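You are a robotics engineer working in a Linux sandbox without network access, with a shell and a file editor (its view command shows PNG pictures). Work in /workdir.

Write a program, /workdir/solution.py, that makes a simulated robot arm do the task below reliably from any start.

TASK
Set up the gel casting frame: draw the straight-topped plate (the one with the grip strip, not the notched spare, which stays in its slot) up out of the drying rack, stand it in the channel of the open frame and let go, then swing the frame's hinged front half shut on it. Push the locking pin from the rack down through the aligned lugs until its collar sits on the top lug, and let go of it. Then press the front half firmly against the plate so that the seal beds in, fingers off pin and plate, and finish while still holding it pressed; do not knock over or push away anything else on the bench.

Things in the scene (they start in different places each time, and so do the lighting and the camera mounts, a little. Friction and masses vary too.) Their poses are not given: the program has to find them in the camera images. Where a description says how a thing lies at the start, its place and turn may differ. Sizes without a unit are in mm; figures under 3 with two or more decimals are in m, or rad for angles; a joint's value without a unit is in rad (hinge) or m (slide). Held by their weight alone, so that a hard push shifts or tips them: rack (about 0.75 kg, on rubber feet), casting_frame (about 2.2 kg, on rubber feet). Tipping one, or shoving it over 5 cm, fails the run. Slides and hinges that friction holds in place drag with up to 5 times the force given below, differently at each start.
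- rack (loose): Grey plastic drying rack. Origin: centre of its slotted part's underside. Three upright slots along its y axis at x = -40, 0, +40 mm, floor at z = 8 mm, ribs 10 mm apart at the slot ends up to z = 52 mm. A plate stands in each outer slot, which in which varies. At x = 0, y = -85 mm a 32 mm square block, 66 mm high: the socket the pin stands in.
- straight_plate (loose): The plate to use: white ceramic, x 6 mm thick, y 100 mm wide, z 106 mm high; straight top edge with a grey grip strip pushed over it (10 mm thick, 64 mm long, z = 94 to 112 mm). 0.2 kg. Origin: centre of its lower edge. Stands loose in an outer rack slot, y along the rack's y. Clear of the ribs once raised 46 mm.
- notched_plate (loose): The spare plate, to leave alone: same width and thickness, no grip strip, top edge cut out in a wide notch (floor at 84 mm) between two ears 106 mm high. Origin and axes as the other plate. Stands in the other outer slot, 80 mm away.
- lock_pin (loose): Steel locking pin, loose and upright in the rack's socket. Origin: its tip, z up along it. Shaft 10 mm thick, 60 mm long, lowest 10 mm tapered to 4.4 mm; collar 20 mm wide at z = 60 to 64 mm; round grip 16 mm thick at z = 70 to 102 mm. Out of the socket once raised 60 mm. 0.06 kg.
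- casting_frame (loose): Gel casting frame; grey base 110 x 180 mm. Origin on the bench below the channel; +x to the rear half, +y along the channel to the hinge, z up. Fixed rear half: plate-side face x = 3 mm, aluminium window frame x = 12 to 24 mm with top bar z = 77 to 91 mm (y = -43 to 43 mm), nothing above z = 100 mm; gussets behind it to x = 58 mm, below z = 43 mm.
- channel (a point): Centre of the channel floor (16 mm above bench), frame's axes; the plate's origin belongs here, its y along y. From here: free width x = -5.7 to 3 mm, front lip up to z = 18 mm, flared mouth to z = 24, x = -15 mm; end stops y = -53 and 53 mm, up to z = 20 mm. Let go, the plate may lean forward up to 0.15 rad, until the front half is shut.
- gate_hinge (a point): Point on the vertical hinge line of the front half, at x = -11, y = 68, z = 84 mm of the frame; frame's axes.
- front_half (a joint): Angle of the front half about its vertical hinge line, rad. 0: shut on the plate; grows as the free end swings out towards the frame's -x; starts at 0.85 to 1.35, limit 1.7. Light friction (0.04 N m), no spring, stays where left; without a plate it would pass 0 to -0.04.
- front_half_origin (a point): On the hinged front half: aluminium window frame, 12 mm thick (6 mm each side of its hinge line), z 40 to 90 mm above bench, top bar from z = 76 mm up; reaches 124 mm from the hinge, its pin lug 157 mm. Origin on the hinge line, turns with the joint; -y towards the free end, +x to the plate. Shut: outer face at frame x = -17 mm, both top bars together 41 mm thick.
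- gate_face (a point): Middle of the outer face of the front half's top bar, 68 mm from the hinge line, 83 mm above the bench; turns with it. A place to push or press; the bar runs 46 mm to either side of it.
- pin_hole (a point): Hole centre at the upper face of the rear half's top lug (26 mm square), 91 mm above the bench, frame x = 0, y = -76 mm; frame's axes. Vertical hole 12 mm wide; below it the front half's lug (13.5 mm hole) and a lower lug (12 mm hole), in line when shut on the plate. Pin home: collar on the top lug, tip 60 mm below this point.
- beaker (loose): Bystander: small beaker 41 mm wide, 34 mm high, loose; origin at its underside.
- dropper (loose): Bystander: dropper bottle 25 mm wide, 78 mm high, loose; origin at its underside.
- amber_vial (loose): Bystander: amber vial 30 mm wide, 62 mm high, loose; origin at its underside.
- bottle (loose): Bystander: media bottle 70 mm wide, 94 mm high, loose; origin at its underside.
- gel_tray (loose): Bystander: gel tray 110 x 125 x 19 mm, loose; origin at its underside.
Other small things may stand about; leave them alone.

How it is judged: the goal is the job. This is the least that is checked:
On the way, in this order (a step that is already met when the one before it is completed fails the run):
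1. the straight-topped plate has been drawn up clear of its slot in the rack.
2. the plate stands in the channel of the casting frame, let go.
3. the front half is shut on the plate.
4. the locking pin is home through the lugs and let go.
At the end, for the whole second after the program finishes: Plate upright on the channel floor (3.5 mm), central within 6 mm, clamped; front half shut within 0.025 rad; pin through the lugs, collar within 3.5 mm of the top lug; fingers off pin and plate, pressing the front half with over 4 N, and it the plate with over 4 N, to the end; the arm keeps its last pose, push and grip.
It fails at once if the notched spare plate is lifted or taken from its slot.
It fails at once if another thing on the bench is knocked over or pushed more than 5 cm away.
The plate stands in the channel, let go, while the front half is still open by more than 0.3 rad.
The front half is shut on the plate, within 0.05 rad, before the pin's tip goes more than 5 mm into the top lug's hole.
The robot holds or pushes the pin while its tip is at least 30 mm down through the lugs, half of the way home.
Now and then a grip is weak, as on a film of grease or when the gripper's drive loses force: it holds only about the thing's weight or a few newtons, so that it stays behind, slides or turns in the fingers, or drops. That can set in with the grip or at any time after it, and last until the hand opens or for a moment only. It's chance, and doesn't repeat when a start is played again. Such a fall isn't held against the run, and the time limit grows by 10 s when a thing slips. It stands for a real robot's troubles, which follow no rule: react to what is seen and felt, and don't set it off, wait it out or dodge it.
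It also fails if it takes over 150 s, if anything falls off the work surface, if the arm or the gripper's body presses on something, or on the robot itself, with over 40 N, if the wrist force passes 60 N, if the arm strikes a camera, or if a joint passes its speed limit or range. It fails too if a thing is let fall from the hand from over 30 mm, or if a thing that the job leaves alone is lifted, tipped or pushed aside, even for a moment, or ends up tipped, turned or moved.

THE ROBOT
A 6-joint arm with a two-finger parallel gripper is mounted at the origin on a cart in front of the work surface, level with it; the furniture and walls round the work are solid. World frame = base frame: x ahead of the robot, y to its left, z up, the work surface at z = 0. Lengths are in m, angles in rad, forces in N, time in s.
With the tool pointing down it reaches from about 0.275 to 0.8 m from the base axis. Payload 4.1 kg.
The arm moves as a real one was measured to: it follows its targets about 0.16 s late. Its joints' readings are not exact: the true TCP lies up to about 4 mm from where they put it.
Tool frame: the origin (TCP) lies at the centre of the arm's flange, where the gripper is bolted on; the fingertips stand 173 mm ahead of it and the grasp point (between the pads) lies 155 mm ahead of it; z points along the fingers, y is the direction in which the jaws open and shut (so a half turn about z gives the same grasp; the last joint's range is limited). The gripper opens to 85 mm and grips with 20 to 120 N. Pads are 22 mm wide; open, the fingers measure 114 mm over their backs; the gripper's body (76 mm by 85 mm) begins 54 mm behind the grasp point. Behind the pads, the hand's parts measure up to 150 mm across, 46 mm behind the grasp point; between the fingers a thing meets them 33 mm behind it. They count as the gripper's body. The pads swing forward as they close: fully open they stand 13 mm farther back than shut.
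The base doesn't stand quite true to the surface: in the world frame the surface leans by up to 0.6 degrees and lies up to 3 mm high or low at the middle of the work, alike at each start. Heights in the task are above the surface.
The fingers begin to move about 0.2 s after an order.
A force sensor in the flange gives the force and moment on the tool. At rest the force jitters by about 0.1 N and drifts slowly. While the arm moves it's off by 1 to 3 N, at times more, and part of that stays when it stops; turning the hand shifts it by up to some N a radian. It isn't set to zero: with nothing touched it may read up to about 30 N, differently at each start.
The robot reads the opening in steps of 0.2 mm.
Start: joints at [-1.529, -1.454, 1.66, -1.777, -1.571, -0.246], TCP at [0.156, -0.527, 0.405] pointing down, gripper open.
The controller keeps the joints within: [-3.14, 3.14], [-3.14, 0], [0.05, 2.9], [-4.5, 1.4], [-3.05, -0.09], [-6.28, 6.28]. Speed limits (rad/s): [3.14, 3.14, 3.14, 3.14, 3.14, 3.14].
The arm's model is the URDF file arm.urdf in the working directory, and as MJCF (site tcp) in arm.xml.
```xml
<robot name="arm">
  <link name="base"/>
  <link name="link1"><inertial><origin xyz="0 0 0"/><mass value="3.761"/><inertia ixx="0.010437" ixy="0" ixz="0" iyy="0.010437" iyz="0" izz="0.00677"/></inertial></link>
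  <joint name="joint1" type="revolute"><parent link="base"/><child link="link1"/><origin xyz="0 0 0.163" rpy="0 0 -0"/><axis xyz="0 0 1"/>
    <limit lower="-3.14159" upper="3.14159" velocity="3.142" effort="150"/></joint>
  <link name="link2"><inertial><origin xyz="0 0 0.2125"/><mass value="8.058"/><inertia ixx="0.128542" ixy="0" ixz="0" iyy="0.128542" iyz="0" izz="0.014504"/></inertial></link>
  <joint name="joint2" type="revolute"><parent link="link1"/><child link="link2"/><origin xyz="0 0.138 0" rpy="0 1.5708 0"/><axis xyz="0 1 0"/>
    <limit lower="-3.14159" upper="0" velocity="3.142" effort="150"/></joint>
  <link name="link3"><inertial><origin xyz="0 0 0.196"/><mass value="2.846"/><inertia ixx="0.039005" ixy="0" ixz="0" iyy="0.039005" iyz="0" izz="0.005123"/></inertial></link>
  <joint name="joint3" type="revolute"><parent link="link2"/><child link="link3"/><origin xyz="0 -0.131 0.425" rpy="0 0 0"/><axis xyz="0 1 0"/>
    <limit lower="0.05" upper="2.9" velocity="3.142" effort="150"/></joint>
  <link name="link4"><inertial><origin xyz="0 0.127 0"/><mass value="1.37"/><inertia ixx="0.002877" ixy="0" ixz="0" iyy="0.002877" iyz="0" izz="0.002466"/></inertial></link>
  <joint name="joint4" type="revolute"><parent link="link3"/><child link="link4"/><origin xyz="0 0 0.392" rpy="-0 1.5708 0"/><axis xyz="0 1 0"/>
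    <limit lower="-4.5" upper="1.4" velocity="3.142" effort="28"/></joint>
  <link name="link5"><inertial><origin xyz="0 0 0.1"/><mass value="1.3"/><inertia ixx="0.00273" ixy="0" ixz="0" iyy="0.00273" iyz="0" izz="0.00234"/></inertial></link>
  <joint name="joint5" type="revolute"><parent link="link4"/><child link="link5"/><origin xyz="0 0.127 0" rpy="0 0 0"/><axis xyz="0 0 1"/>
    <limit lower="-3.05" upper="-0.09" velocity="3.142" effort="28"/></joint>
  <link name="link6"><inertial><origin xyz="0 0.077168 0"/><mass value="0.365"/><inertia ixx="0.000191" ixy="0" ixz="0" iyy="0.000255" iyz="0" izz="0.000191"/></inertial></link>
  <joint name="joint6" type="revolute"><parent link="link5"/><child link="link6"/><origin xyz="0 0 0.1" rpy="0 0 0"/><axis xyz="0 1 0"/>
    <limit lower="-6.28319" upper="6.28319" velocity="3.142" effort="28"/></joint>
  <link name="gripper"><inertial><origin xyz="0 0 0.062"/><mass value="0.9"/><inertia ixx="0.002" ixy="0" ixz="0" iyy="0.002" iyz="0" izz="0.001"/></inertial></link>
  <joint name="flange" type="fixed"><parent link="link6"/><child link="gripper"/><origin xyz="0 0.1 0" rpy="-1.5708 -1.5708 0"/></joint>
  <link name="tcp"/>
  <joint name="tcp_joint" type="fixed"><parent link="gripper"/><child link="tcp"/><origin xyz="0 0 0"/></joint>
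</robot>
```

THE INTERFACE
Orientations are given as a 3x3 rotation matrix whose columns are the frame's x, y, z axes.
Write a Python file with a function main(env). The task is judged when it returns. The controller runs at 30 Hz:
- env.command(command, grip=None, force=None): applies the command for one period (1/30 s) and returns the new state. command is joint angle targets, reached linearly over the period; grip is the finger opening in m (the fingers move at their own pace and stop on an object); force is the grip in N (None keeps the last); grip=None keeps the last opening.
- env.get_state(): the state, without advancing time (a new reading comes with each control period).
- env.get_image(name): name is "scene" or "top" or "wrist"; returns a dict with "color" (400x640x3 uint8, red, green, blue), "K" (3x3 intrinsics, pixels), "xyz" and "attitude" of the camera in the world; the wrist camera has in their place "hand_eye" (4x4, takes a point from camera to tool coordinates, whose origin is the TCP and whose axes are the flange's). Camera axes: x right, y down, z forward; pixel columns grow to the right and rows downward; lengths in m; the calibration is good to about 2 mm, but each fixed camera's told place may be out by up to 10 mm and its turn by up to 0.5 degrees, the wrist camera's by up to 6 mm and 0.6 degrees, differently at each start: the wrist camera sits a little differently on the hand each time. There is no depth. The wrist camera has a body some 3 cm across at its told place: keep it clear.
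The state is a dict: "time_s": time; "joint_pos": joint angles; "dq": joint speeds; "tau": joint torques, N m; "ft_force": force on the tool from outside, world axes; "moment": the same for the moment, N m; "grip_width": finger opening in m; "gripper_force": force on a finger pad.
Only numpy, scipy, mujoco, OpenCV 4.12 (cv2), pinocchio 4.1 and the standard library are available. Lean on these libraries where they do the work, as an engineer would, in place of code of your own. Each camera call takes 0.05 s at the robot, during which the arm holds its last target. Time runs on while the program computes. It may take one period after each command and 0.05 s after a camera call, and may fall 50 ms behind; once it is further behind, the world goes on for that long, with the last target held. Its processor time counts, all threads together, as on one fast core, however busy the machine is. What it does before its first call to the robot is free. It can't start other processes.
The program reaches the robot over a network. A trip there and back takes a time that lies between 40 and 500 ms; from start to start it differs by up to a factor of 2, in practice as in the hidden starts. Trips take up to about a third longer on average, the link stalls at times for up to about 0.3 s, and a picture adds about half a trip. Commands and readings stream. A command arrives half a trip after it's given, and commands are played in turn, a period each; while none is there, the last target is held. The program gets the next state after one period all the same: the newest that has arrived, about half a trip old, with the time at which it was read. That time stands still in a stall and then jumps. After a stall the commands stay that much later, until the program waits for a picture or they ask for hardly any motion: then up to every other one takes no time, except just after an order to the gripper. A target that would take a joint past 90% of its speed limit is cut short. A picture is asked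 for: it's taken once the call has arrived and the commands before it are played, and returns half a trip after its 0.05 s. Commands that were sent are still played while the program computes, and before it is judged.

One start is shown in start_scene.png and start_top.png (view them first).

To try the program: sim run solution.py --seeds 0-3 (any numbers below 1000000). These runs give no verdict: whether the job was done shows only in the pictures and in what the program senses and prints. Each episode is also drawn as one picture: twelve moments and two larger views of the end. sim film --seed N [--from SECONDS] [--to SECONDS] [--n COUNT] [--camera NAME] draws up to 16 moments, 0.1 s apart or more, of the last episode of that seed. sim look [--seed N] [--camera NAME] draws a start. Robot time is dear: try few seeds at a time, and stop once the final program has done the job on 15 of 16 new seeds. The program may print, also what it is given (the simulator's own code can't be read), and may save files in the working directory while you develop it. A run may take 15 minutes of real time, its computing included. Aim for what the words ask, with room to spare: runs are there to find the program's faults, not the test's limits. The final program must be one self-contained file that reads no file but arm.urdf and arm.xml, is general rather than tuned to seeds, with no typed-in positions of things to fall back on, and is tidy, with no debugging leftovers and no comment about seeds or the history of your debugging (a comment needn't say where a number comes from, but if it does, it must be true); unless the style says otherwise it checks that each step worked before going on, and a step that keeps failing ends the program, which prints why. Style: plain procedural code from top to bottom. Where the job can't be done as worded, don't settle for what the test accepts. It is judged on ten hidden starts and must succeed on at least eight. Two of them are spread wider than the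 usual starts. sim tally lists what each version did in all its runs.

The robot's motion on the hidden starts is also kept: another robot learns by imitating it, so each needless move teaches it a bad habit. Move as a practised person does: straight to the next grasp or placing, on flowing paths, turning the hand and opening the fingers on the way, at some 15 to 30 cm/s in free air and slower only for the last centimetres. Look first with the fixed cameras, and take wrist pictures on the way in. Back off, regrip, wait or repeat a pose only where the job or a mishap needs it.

View /workdir/start_scene.png

View /workdir/start_top.png

```bash
cd /workdir; ls -la; cat arm.xml; sim --help; sim run --help; sim look --help; sim film --help; nproc; python -V
```

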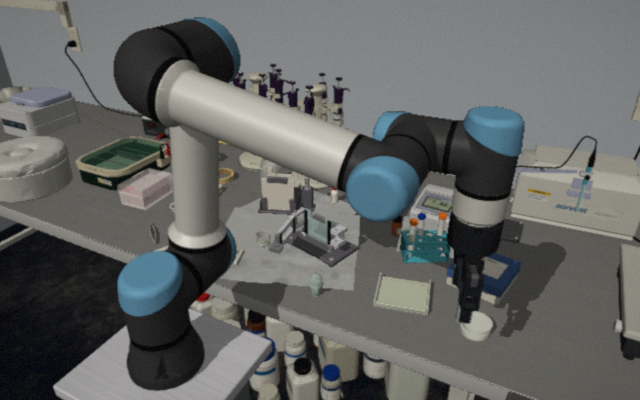

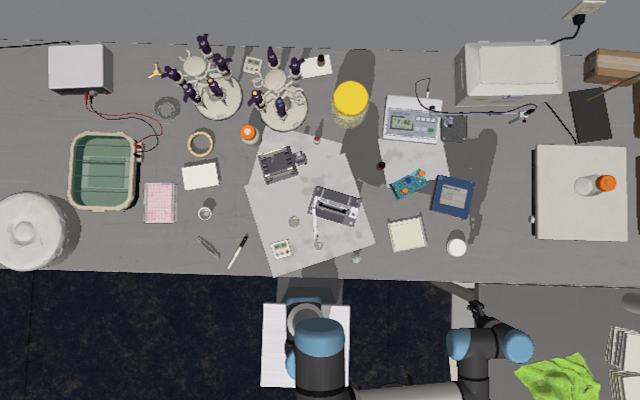

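```text
total 776
drwxr-xr-x  3 agent agent   4096 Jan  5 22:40 .
drwxr-xr-x 23 root  root    4096 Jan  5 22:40 ..
-rw-r--r--  1 agent agent   2848 Jan  1  1970 arm.urdf
-rw-r--r--  1 agent agent   1903 Jan  1  1970 arm.xml
drwxr-xr-x  2 agent agent   4096 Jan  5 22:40 pics
-rw-r--r--  1 agent agent 410169 Jan  1  1970 start_scene.png
-rw-r--r--  1 agent agent 357968 Jan  1  1970 start_top.png
<mujoco model="arm">
  <compiler angle="radian" eulerseq="XYZ"/>
  <worldbody>
    <body name="link1" pos="0 0 0.163" euler="0 0 -0">
      <joint name="joint1" axis="0 0 1" range="-3.14159 3.14159" armature="2.92"/>
      <inertial pos="0 0 0" mass="3.761" fullinertia="0.010437 0.010437 0.00677 0 0 0"/>
      <body name="link2" pos="0 0.138 0" euler="0 1.5708 0">
        <joint name="joint2" axis="0 1 0" range="-3.14159 0" armature="2.92"/>
        <inertial pos="0 0 0.2125" mass="8.058" fullinertia="0.128542 0.128542 0.014504 0 0 0"/>
        <body name="link3" pos="0 -0.131 0.425" euler="0 0 0">
          <joint name="joint3" axis="0 1 0" range="0.05 2.9" armature="2.59"/>
          <inertial pos="0 0 0.196" mass="2.846" fullinertia="0.039005 0.039005 0.005123 0 0 0"/>
          <body name="link4" pos="0 0 0.392" euler="-0 1.5708 0">
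            <joint name="joint4" axis="0 1 0" range="-4.5 1.4" armature="0.302"/>
            <inertial pos="0 0.127 0" mass="1.37" fullinertia="0.002877 0.002877 0.002466 0 0 0"/>
            <body name="link5" pos="0 0.127 0" euler="0 0 0">
              <joint name="joint5" axis="0 0 1" range="-3.05 -0.09" armature="0.297"/>
              <inertial pos="0 0 0.1" mass="1.3" fullinertia="0.00273 0.00273 0.00234 0 0 0"/>
              <body name="link6" pos="0 0 0.1" euler="0 0 0">
                <joint name="joint6" axis="0 1 0" range="-6.28319 6.28319" armature="0.292"/>
                <inertial pos="0 0.077168 0" mass="0.365" fullinertia="0.000191 0.000255 0.000191 0 0 0"/>
                <body name="gripper" pos="0 0.1 0" euler="-1.5708 -1.5708 0">
                  <inertial pos="0 0 0.062" mass="0.9" diaginertia="0.002 0.002 0.001"/>
                  <site name="tcp" pos="0 0 0"/>
                </body>
              </body>
            </body>
          </body>
        </body>
      </body>
    </body>
  </worldbody>
</mujoco>usage: sim [-h] {run,look,film,tally} ...

positional arguments:
  {run,look,film,tally}

options:
  -h, --help            show this help message and exit
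usage: sim run [-h] [--seeds SEEDS] [--film] program

positional arguments:
  program

options:
  -h, --help     show this help message and exit
  --seeds SEEDS
  --film
usage: sim look [-h] [--seed SEED] [--camera CAMERA]

options:
  -h, --help       show this help message and exit
  --seed SEED
  --camera CAMERA
usage: sim film [-h] [--seed SEED] [--from START] [--to STOP] [--n N]
                [--camera CAMERA]

options:
  -h, --help       show this help message and exit
  --seed SEED
  --from START
  --to STOP
  --n N
  --camera CAMERA
4
Python 3.13.15
```

```bash
cd /workdir; for s in 0 1 2; do sim look --seed $s --camera top; done; sim look --seed 0 --camera wrist; sim look --seed 0; ls -la pics; sim tally
```

```text
picture: /workdir/pics/look_1.png
picture: /workdir/pics/look_2.png
picture: /workdir/pics/look_3.png
picture: /workdir/pics/look_4.png
picture: /workdir/pics/look_5.png
total 1804
drwxr-xr-x 2 agent agent   4096 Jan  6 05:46 .
drwxr-xr-x 3 agent agent   4096 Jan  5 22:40 ..
-rw-r--r-- 1 agent agent 353505 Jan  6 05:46 look_1.png
-rw-r--r-- 1 agent agent 361475 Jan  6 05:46 look_2.png
-rw-r--r-- 1 agent agent 363430 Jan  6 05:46 look_3.png
-rw-r--r-- 1 agent agent 341442 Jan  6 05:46 look_4.png
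-rw-r--r-- 1 agent agent 406559 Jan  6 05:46 look_5.png
no runs yet
```

```bash
cd /workdir; cat > /tmp/m.py <<E
import cv2,numpy as np
ims=[cv2.imread(f'pics/look_{i}.png') for i in (1,2,3,4)]
cv2.imwrite('/tmp/a.png',np.vstack([np.hstack(ims[:2]),np.hstack(ims[2:])]))
E
python /tmp/m.py
```

View /tmp/a.png

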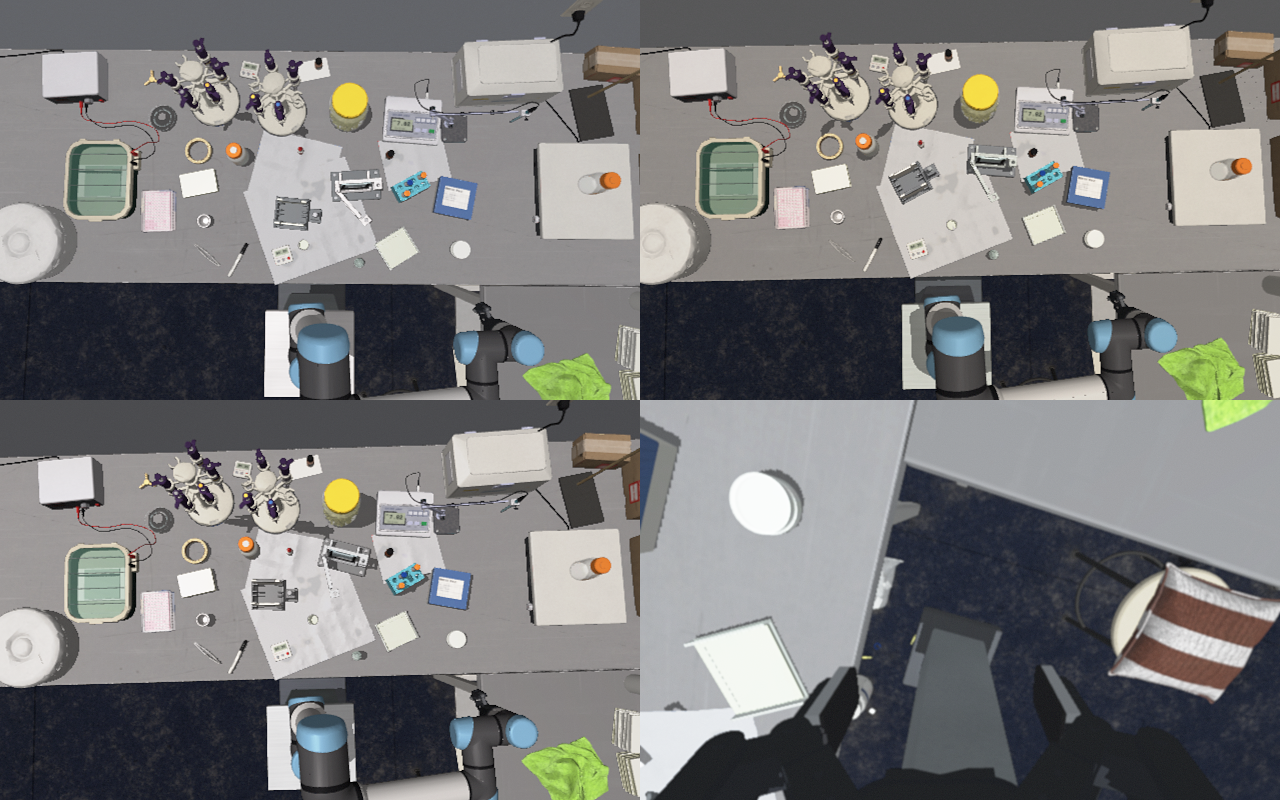

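```bash
cd /workdir; mkdir -p data dev; cat > dev/grab.py <<E
import pickle,time,numpy as np
def main(env):
    d={n:env.get_image(n) for n in ('top','scene','wrist')}
    d['state']=env.get_state()
    np.set_printoptions(precision=4,suppress=True)
    for n in ('top','scene','wrist'):
        print(n,{k:v for k,v in d[n].items() if k!='color'})
    print(d['state'])
    pickle.dump(d,open('data/start_%d.pkl'%(time.time()*1000),'wb'))
E
time sim run dev/grab.py --seeds 0-1; ls data pics
```

```text
seed 0: ran (3.82 s)
  peaks (forces smoothed over 0.04 s; joint_speed as a share of its limit): {'wrist_N': 0.02, 'joint_speed': 0.0}
  printed:
    top {'K': array([[439.0241,   0.    , 315.9027],
           [  0.    , 439.0241, 194.2753],
           [  0.    ,   0.    ,   1.    ]]), 'xyz': array([ 0.4296, -0.0263,  1.6149]), 'attitude': array([[-0.0002, -0.9959,  0.0906],
           [-1.    ,  0.0005,  0.0037],
           [-0.0037, -0.0906, -0.9959]])}
    scene {'K': array([[484.9344,   0.    , 312.0875],
           [  0.    , 484.9344, 201.7733],
           [  0.    ,   0.    ,   1.    ]]), 'xyz': array([-0.4909, -0.6364,  0.7463]), 'attitude': array([[ 0.4741, -0.4448,  0.7599],
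           [-0.8799, -0.2069,  0.4278],
           [-0.033 , -0.8714, -0.4894]])}
    wrist {'K': array([[301.9084,   0.    , 316.6005],
           [  0.    , 301.9084, 200.5936],
           [  0.    ,   0.    ,   1.    ]]), 'hand_eye': array([[ 0.0016, -0.95  , -0.3122,  0.0796],
           [ 1.    ,  0.0015,  0.0005,  0.0081],
           [ 0.    , -0.3122,  0.95  ,  0.0309],
           [ 0.    ,  0.    ,  0.    ,  1.    ]])}
    {'time_s': 2.25, 'joint_pos': array([-1.5291, -1.4535,  1.66  , -1.7773, -1.5708, -0.2461]), 'dq': array([-0.0011,  0.0002, -0.0001,  0.0003, -0.0005, -0.0005]), 'tau': array([ -0.2654, -27.7181, -22.673 ,  -2.5048,  -0.0045,  -0.0111]), 'ft_force': array([  9.7187,  18.708 , -31.2269]), 'moment': array([ 0.6225, -0.0351,  0.1729]), 'gripper_force': 0.0, 'grip_width': 0.085428}
seed 1: ran (3.38 s)
  peaks (forces smoothed over 0.04 s; joint_speed as a share of its limit): {'wrist_N': 0.02, 'joint_speed': 0.0}
  printed:
    top {'K': array([[439.0241,   0.    , 315.9027],
           [  0.    , 439.0241, 194.2753],
           [  0.    ,   0.    ,   1.    ]]), 'xyz': array([ 0.4244, -0.0355,  1.6072]), 'attitude': array([[-0.0191, -0.9974,  0.0699],
           [-0.9998,  0.0193,  0.0024],
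           [-0.0037, -0.0699, -0.9975]])}
    scene {'K': array([[484.9344,   0.    , 312.0875],
           [  0.    , 484.9344, 201.7733],
           [  0.    ,   0.    ,   1.    ]]), 'xyz': array([-0.473 , -0.6168,  0.7454]), 'attitude': array([[ 0.4881, -0.4253,  0.7622],
           [-0.8728, -0.2314,  0.4298],
           [-0.0064, -0.875 , -0.4841]])}
    wrist {'K': array([[301.9084,   0.    , 316.6005],
           [  0.    , 301.9084, 200.5936],
           [  0.    ,   0.    ,   1.    ]]), 'hand_eye': array([[ 0.0016, -0.95  , -0.3122,  0.0796],
           [ 1.    ,  0.0015,  0.0005,  0.0081],
           [ 0.    , -0.3122,  0.95  ,  0.0309],
           [ 0.    ,  0.    ,  0.    ,  1.    ]])}
    {'time_s': 1.8583, 'joint_pos': array([-1.5291, -1.4535,  1.66  , -1.7773, -1.5708, -0.2461]), 'dq': array([-0.0003, -0.001 ,  0.0009, -0.0005,  0.0002, -0.    ]), 'tau': array([ -0.2476, -27.7088, -22.6712,  -2.5219,  -0.0198,   0.0154]), 'ft_force': array([  2.6788, -17.8325,  -7.9905]), 'moment': array([ 0.0412, -0.0175,  0.0382]), 'gripper_force': 0.0, 'grip_width': 0.085428}
2 run
data:
start_1799215439306.pkl
start_1799215439566.pkl

pics:
look_1.png
look_2.png
look_3.png
look_4.png
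look_5.png

real	0m6.837s
user	0m0.025s
sys	0m0.014s
```

```bash
cd /workdir; for s in $(seq 3 17); do sim look --seed $s --camera top >/dev/null; done; cat > /tmp/m.py <<E
import cv2,numpy as np
ims=[cv2.resize(cv2.imread(f'pics/look_{i}.png')[100:290,215:435],None,fx=2,fy=2,interpolation=cv2.INTER_CUBIC) for i in [1]+list(range(6,21))]
cv2.imwrite('/tmp/a.png',np.vstack([np.hstack(ims[i:i+4]) for i in range(0,16,4)]))
E
python /tmp/m.py
```

View /tmp/a.png

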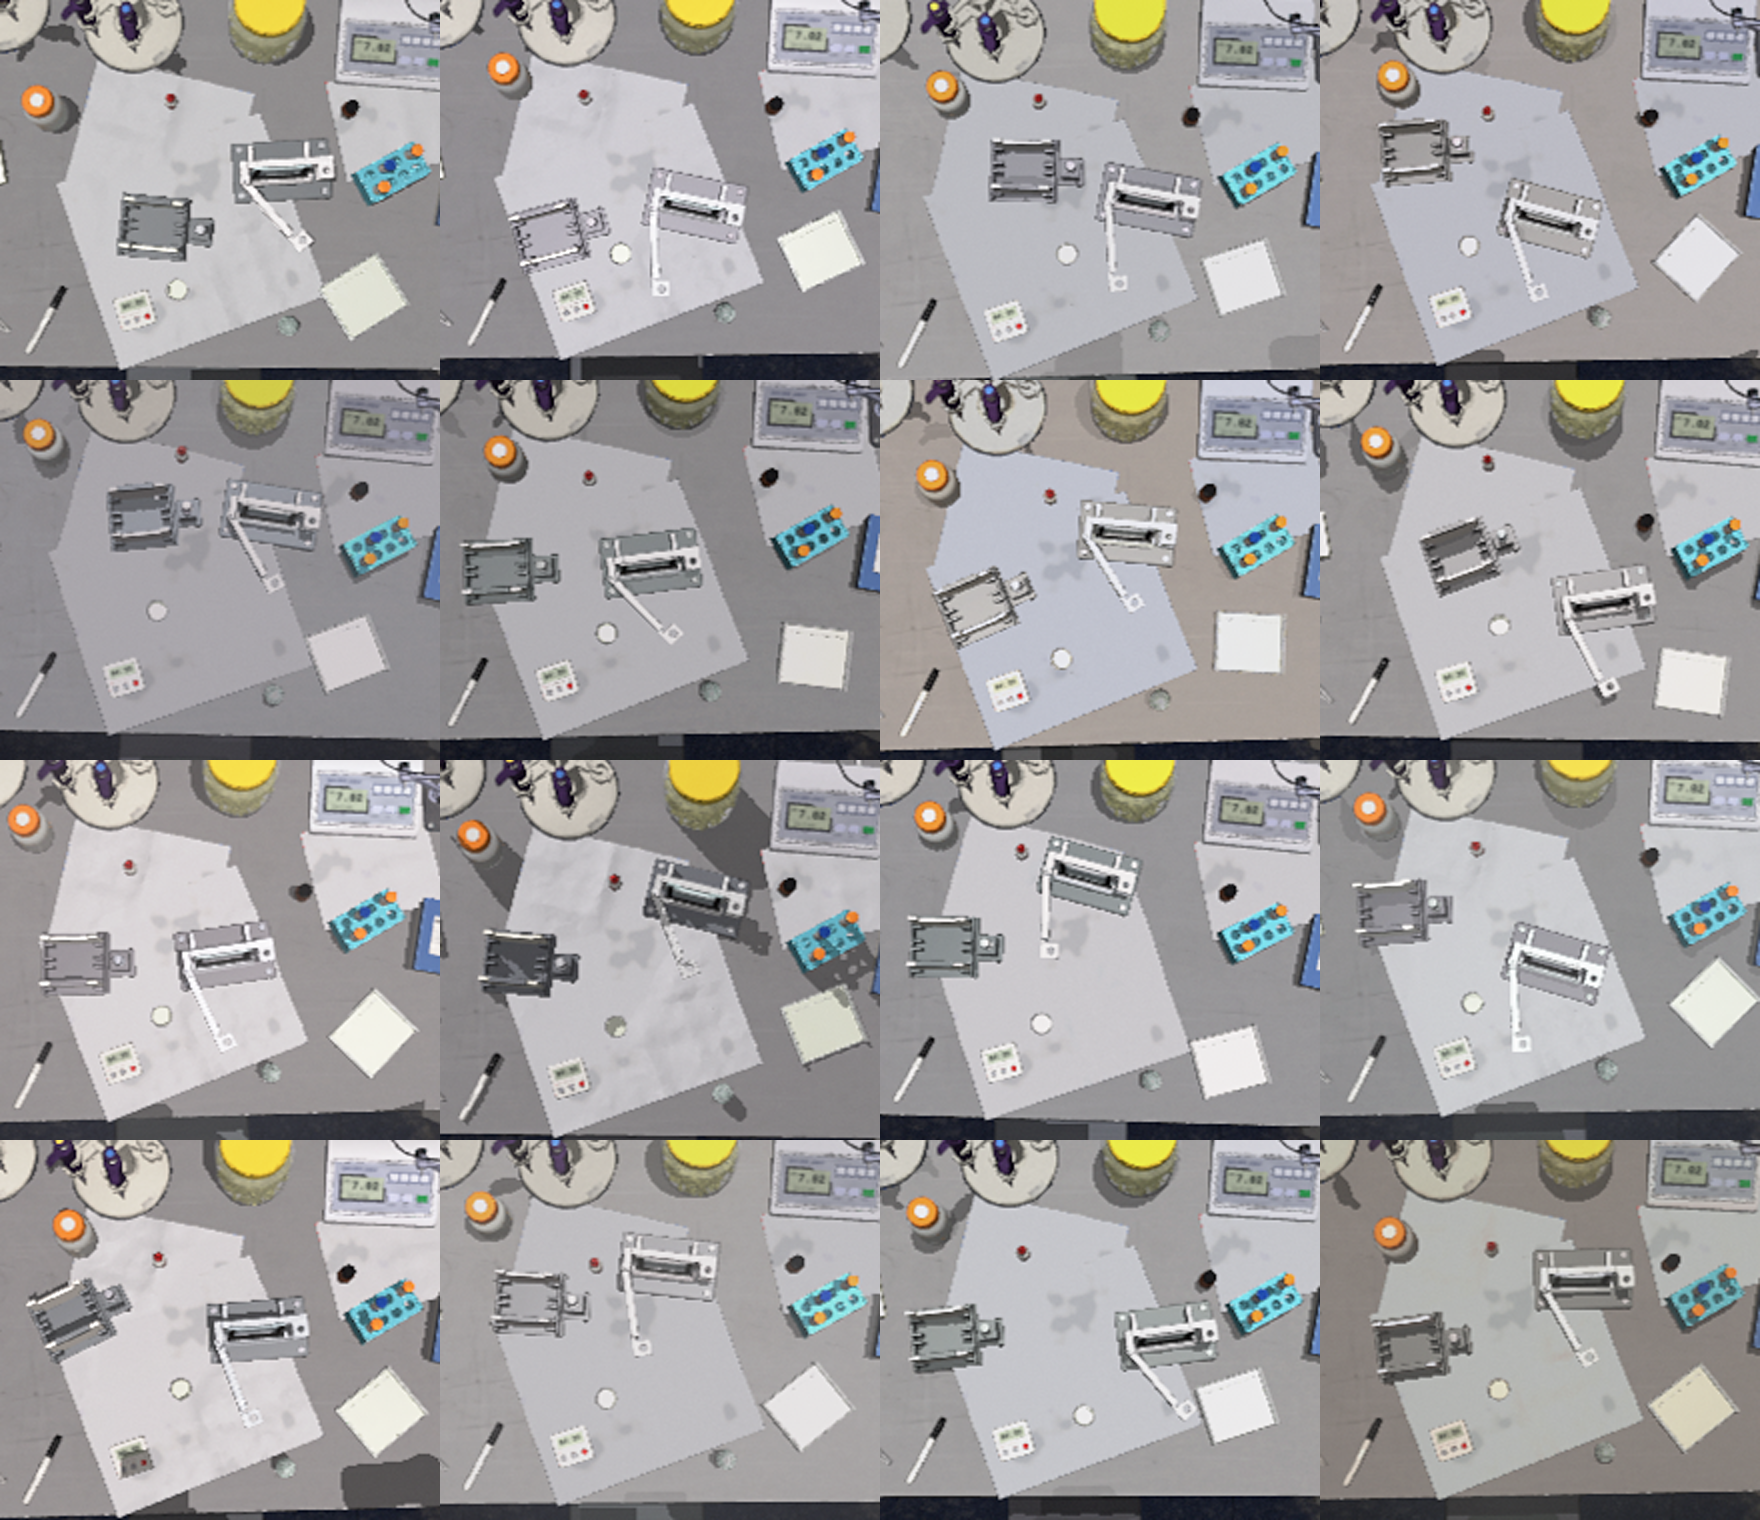

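```bash
cd /workdir; cat > dev/kin.py <<'E'
import pickle,time,numpy as np,mujoco,cv2
from scipy.spatial.transform import Rotation as Rot
M=mujoco.MjModel.from_xml_path('arm.xml');D=mujoco.MjData(M)
def fk(q):
    D.qpos[:]=q;mujoco.mj_kinematics(M,D)
    T=np.eye(4);T[:3,:3]=D.site_xmat[0].reshape(3,3);T[:3,3]=D.site_xpos[0];return T
def ik(T,q):
    q=q.copy();J=np.zeros((6,6))
    for _ in range(30):
        C=fk(q);e=np.r_[T[:3,3]-C[:3,3],Rot.from_matrix(T[:3,:3]@C[:3,:3].T).as_rotvec()]
        if abs(e).max()<1e-6:break
        mujoco.mj_comPos(M,D);mujoco.mj_jacSite(M,D,J[:3],J[3:],0);q+=np.linalg.solve(J,e)
    return q
E
cat dev/kin.py > dev/survey.py; cat >> dev/survey.py <<'E'
def main(env):
    d={n:env.get_image(n) for n in ('top','scene')}
    c=d['top']
    def px(u,v):
        r=c['attitude']@np.linalg.solve(c['K'],[u,v,1]);return c['xyz']+r*(0.02-c['xyz'][2])/r[2]
    F=px(356.5,186);Rk=px(291,213);print(F,Rk)
    q=env.get_state()['joint_pos'];print(fk(q))
    d['w']=[]
    def go(p,dx,dy,z,yaw,tx=0,ty=0,g=0.085):
        nonlocal q
        R=(Rot.from_euler('z',yaw,degrees=True)*Rot.from_euler('x',np.pi)*Rot.from_euler('xy',[tx,ty],degrees=True)).as_matrix()
        P=np.array([p[0]+dx,p[1]+dy,z])-R[:,2]*0.173
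        A=fk(q);w=Rot.from_matrix(R@A[:3,:3].T).as_rotvec()
        n=int(30*max(0.9,np.linalg.norm(P-A[:3,3])/0.22,np.linalg.norm(w)/1.0))
        for i in range(1,n+16):
            s=min(1,i/n);s=s*s*(3-2*s);T=np.eye(4);T[:3,:3]=Rot.from_rotvec(w*s).as_matrix()@A[:3,:3];T[:3,3]=A[:3,3]+s*(P-A[:3,3])
            q=ik(T,q);env.command(q,grip=g)
        im=env.get_image('wrist');st=env.command(q);im['q']=st['joint_pos'];im['qc']=q.copy();im['st']=st;im['scene']=env.get_image('scene')['color'];d['w'].append(im)
        print(np.round((fk(q)-fk(im['q']))[:3,3]*1000,2),st['ft_force'].round(1),st['grip_width'],st['time_s'])
    go(F,-.02,-.06,.2,-90)
    go(F,0,0,.15,-90)
    go(F,0,-.076,.14,-90,g=.016)
    go(Rk,0,-.04,.2,-90,g=.04)
    go(Rk,0,-.085,.15,-90,g=.04)
    go(Rk,0.03,0,.15,-90,g=.01)
    go(Rk,0.0,0,.16,-180,ty=-20,g=0.085)
    go(F,0.0,0,.15,-180,ty=-25)
    go(F,-0.07,0,.13,-180,ty=-25)
    go(F,-.02,-.03,.14,-135,ty=-30)
    go(F,-.03,0.03,.15,-225,ty=-20)
    go(F,-.02,0.02,.15,-270)
    go(Rk,0,0.0,.16,-270)
    go(Rk,0,-.04,.16,-135,ty=-25)
    go(Rk,0,-.02,.16,-20)
    go(F,-.01,0,.15,0)
    go(F,-.1,-.15,.2,-60,g=0)
    pickle.dump(d,open('data/survey0.pkl','wb'))
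E
sim run dev/survey.py --seeds 0; cat > /tmp/m.py <<E
import cv2,numpy as np,pickle
d=pickle.load(open('data/survey0.pkl','rb'))
ims=[w['color'][...,::-1] for w in d['w']]+[d['w'][-1]['scene'][...,::-1]]
for k in (0,1):cv2.imwrite(f'/tmp/a{k}.png',np.vstack([np.hstack(ims[i:i+3]) for i in range(9*k,9*k+9,3)]))
E
python /tmp/m.py
```

View /tmp/a0.png

View /tmp/a1.png

```text
seed 0: ran (63.09 s)
  peaks (forces smoothed over 0.04 s; joint_speed as a share of its limit): {'wrist_N': 1.84, 'joint_speed': 0.56}
  printed:
    [ 0.60493757 -0.16878039  0.02      ] [0.50636452 0.07004744 0.02      ]
    [[ 2.83839563e-01 -9.58871786e-01 -7.34526000e-06  1.56117945e-01]
     [-9.58871786e-01 -2.83839563e-01  2.47429676e-06 -5.27360397e-01]
     [-4.45740875e-06  6.34085927e-06 -1.00000000e+00  4.04705335e-01]
     [ 0.00000000e+00  0.00000000e+00  0.00000000e+00  1.00000000e+00]]
    [ 0.    0.   -0.01] [ 11.2  17.7 -31.2] 0.08505 5.1917
    [-0. -0. -0.] [ 12.2  18.2 -31. ] 0.08505 8.35
    [ 0.  0. -0.] [ 11.3  18.4 -31.4] 0.016065 11.3833
    [-0. -0.  0.] [ 11.8  17.1 -31.6] 0.040068 15.0
    [-0.    0.   -0.01] [ 11.2  17.7 -32. ] 0.040068 18.1167
    [ 0.   -0.    0.01] [ 11.6  17.8 -31.2] 0.010017 21.2583
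    [-0.    0.    0.01] [ 14.7   8.  -28.8] 0.08505 25.2583
    [ 0.02 -0.03 -0.  ] [ 14.7   7.6 -27.9] 0.08505 28.4167
    [-0. -0. -0.] [ 16.1   7.  -28. ] 0.08505 31.7333
    [ 0. -0.  0.] [ 15.5  12.4 -27.3] 0.08505 34.9
    [-0.  0. -0.] [ 11.3   2.3 -29.1] 0.08505 38.65
    [-0.    0.    0.01] [  4.4   3.8 -31.6] 0.08505 41.7583
    [-0.   -0.01 -0.01] [  4.3   3.1 -31.1] 0.08505 45.1167
    [ 0.    0.   -0.01] [ 15.8  13.3 -27.9] 0.08505 49.7417
    [-0.  0. -0.] [  1.9  16.7 -31.6] 0.08505 54.0
    [-0. -0.  0.] [ -0.1  14.6 -30.8] 0.08505 57.375
    [0.   0.   0.01] [  7.8  19.6 -31.7] 0.0 60.7167
seed 0 drawn, picture: /workdir/pics/film_3_0.png
1 run
```

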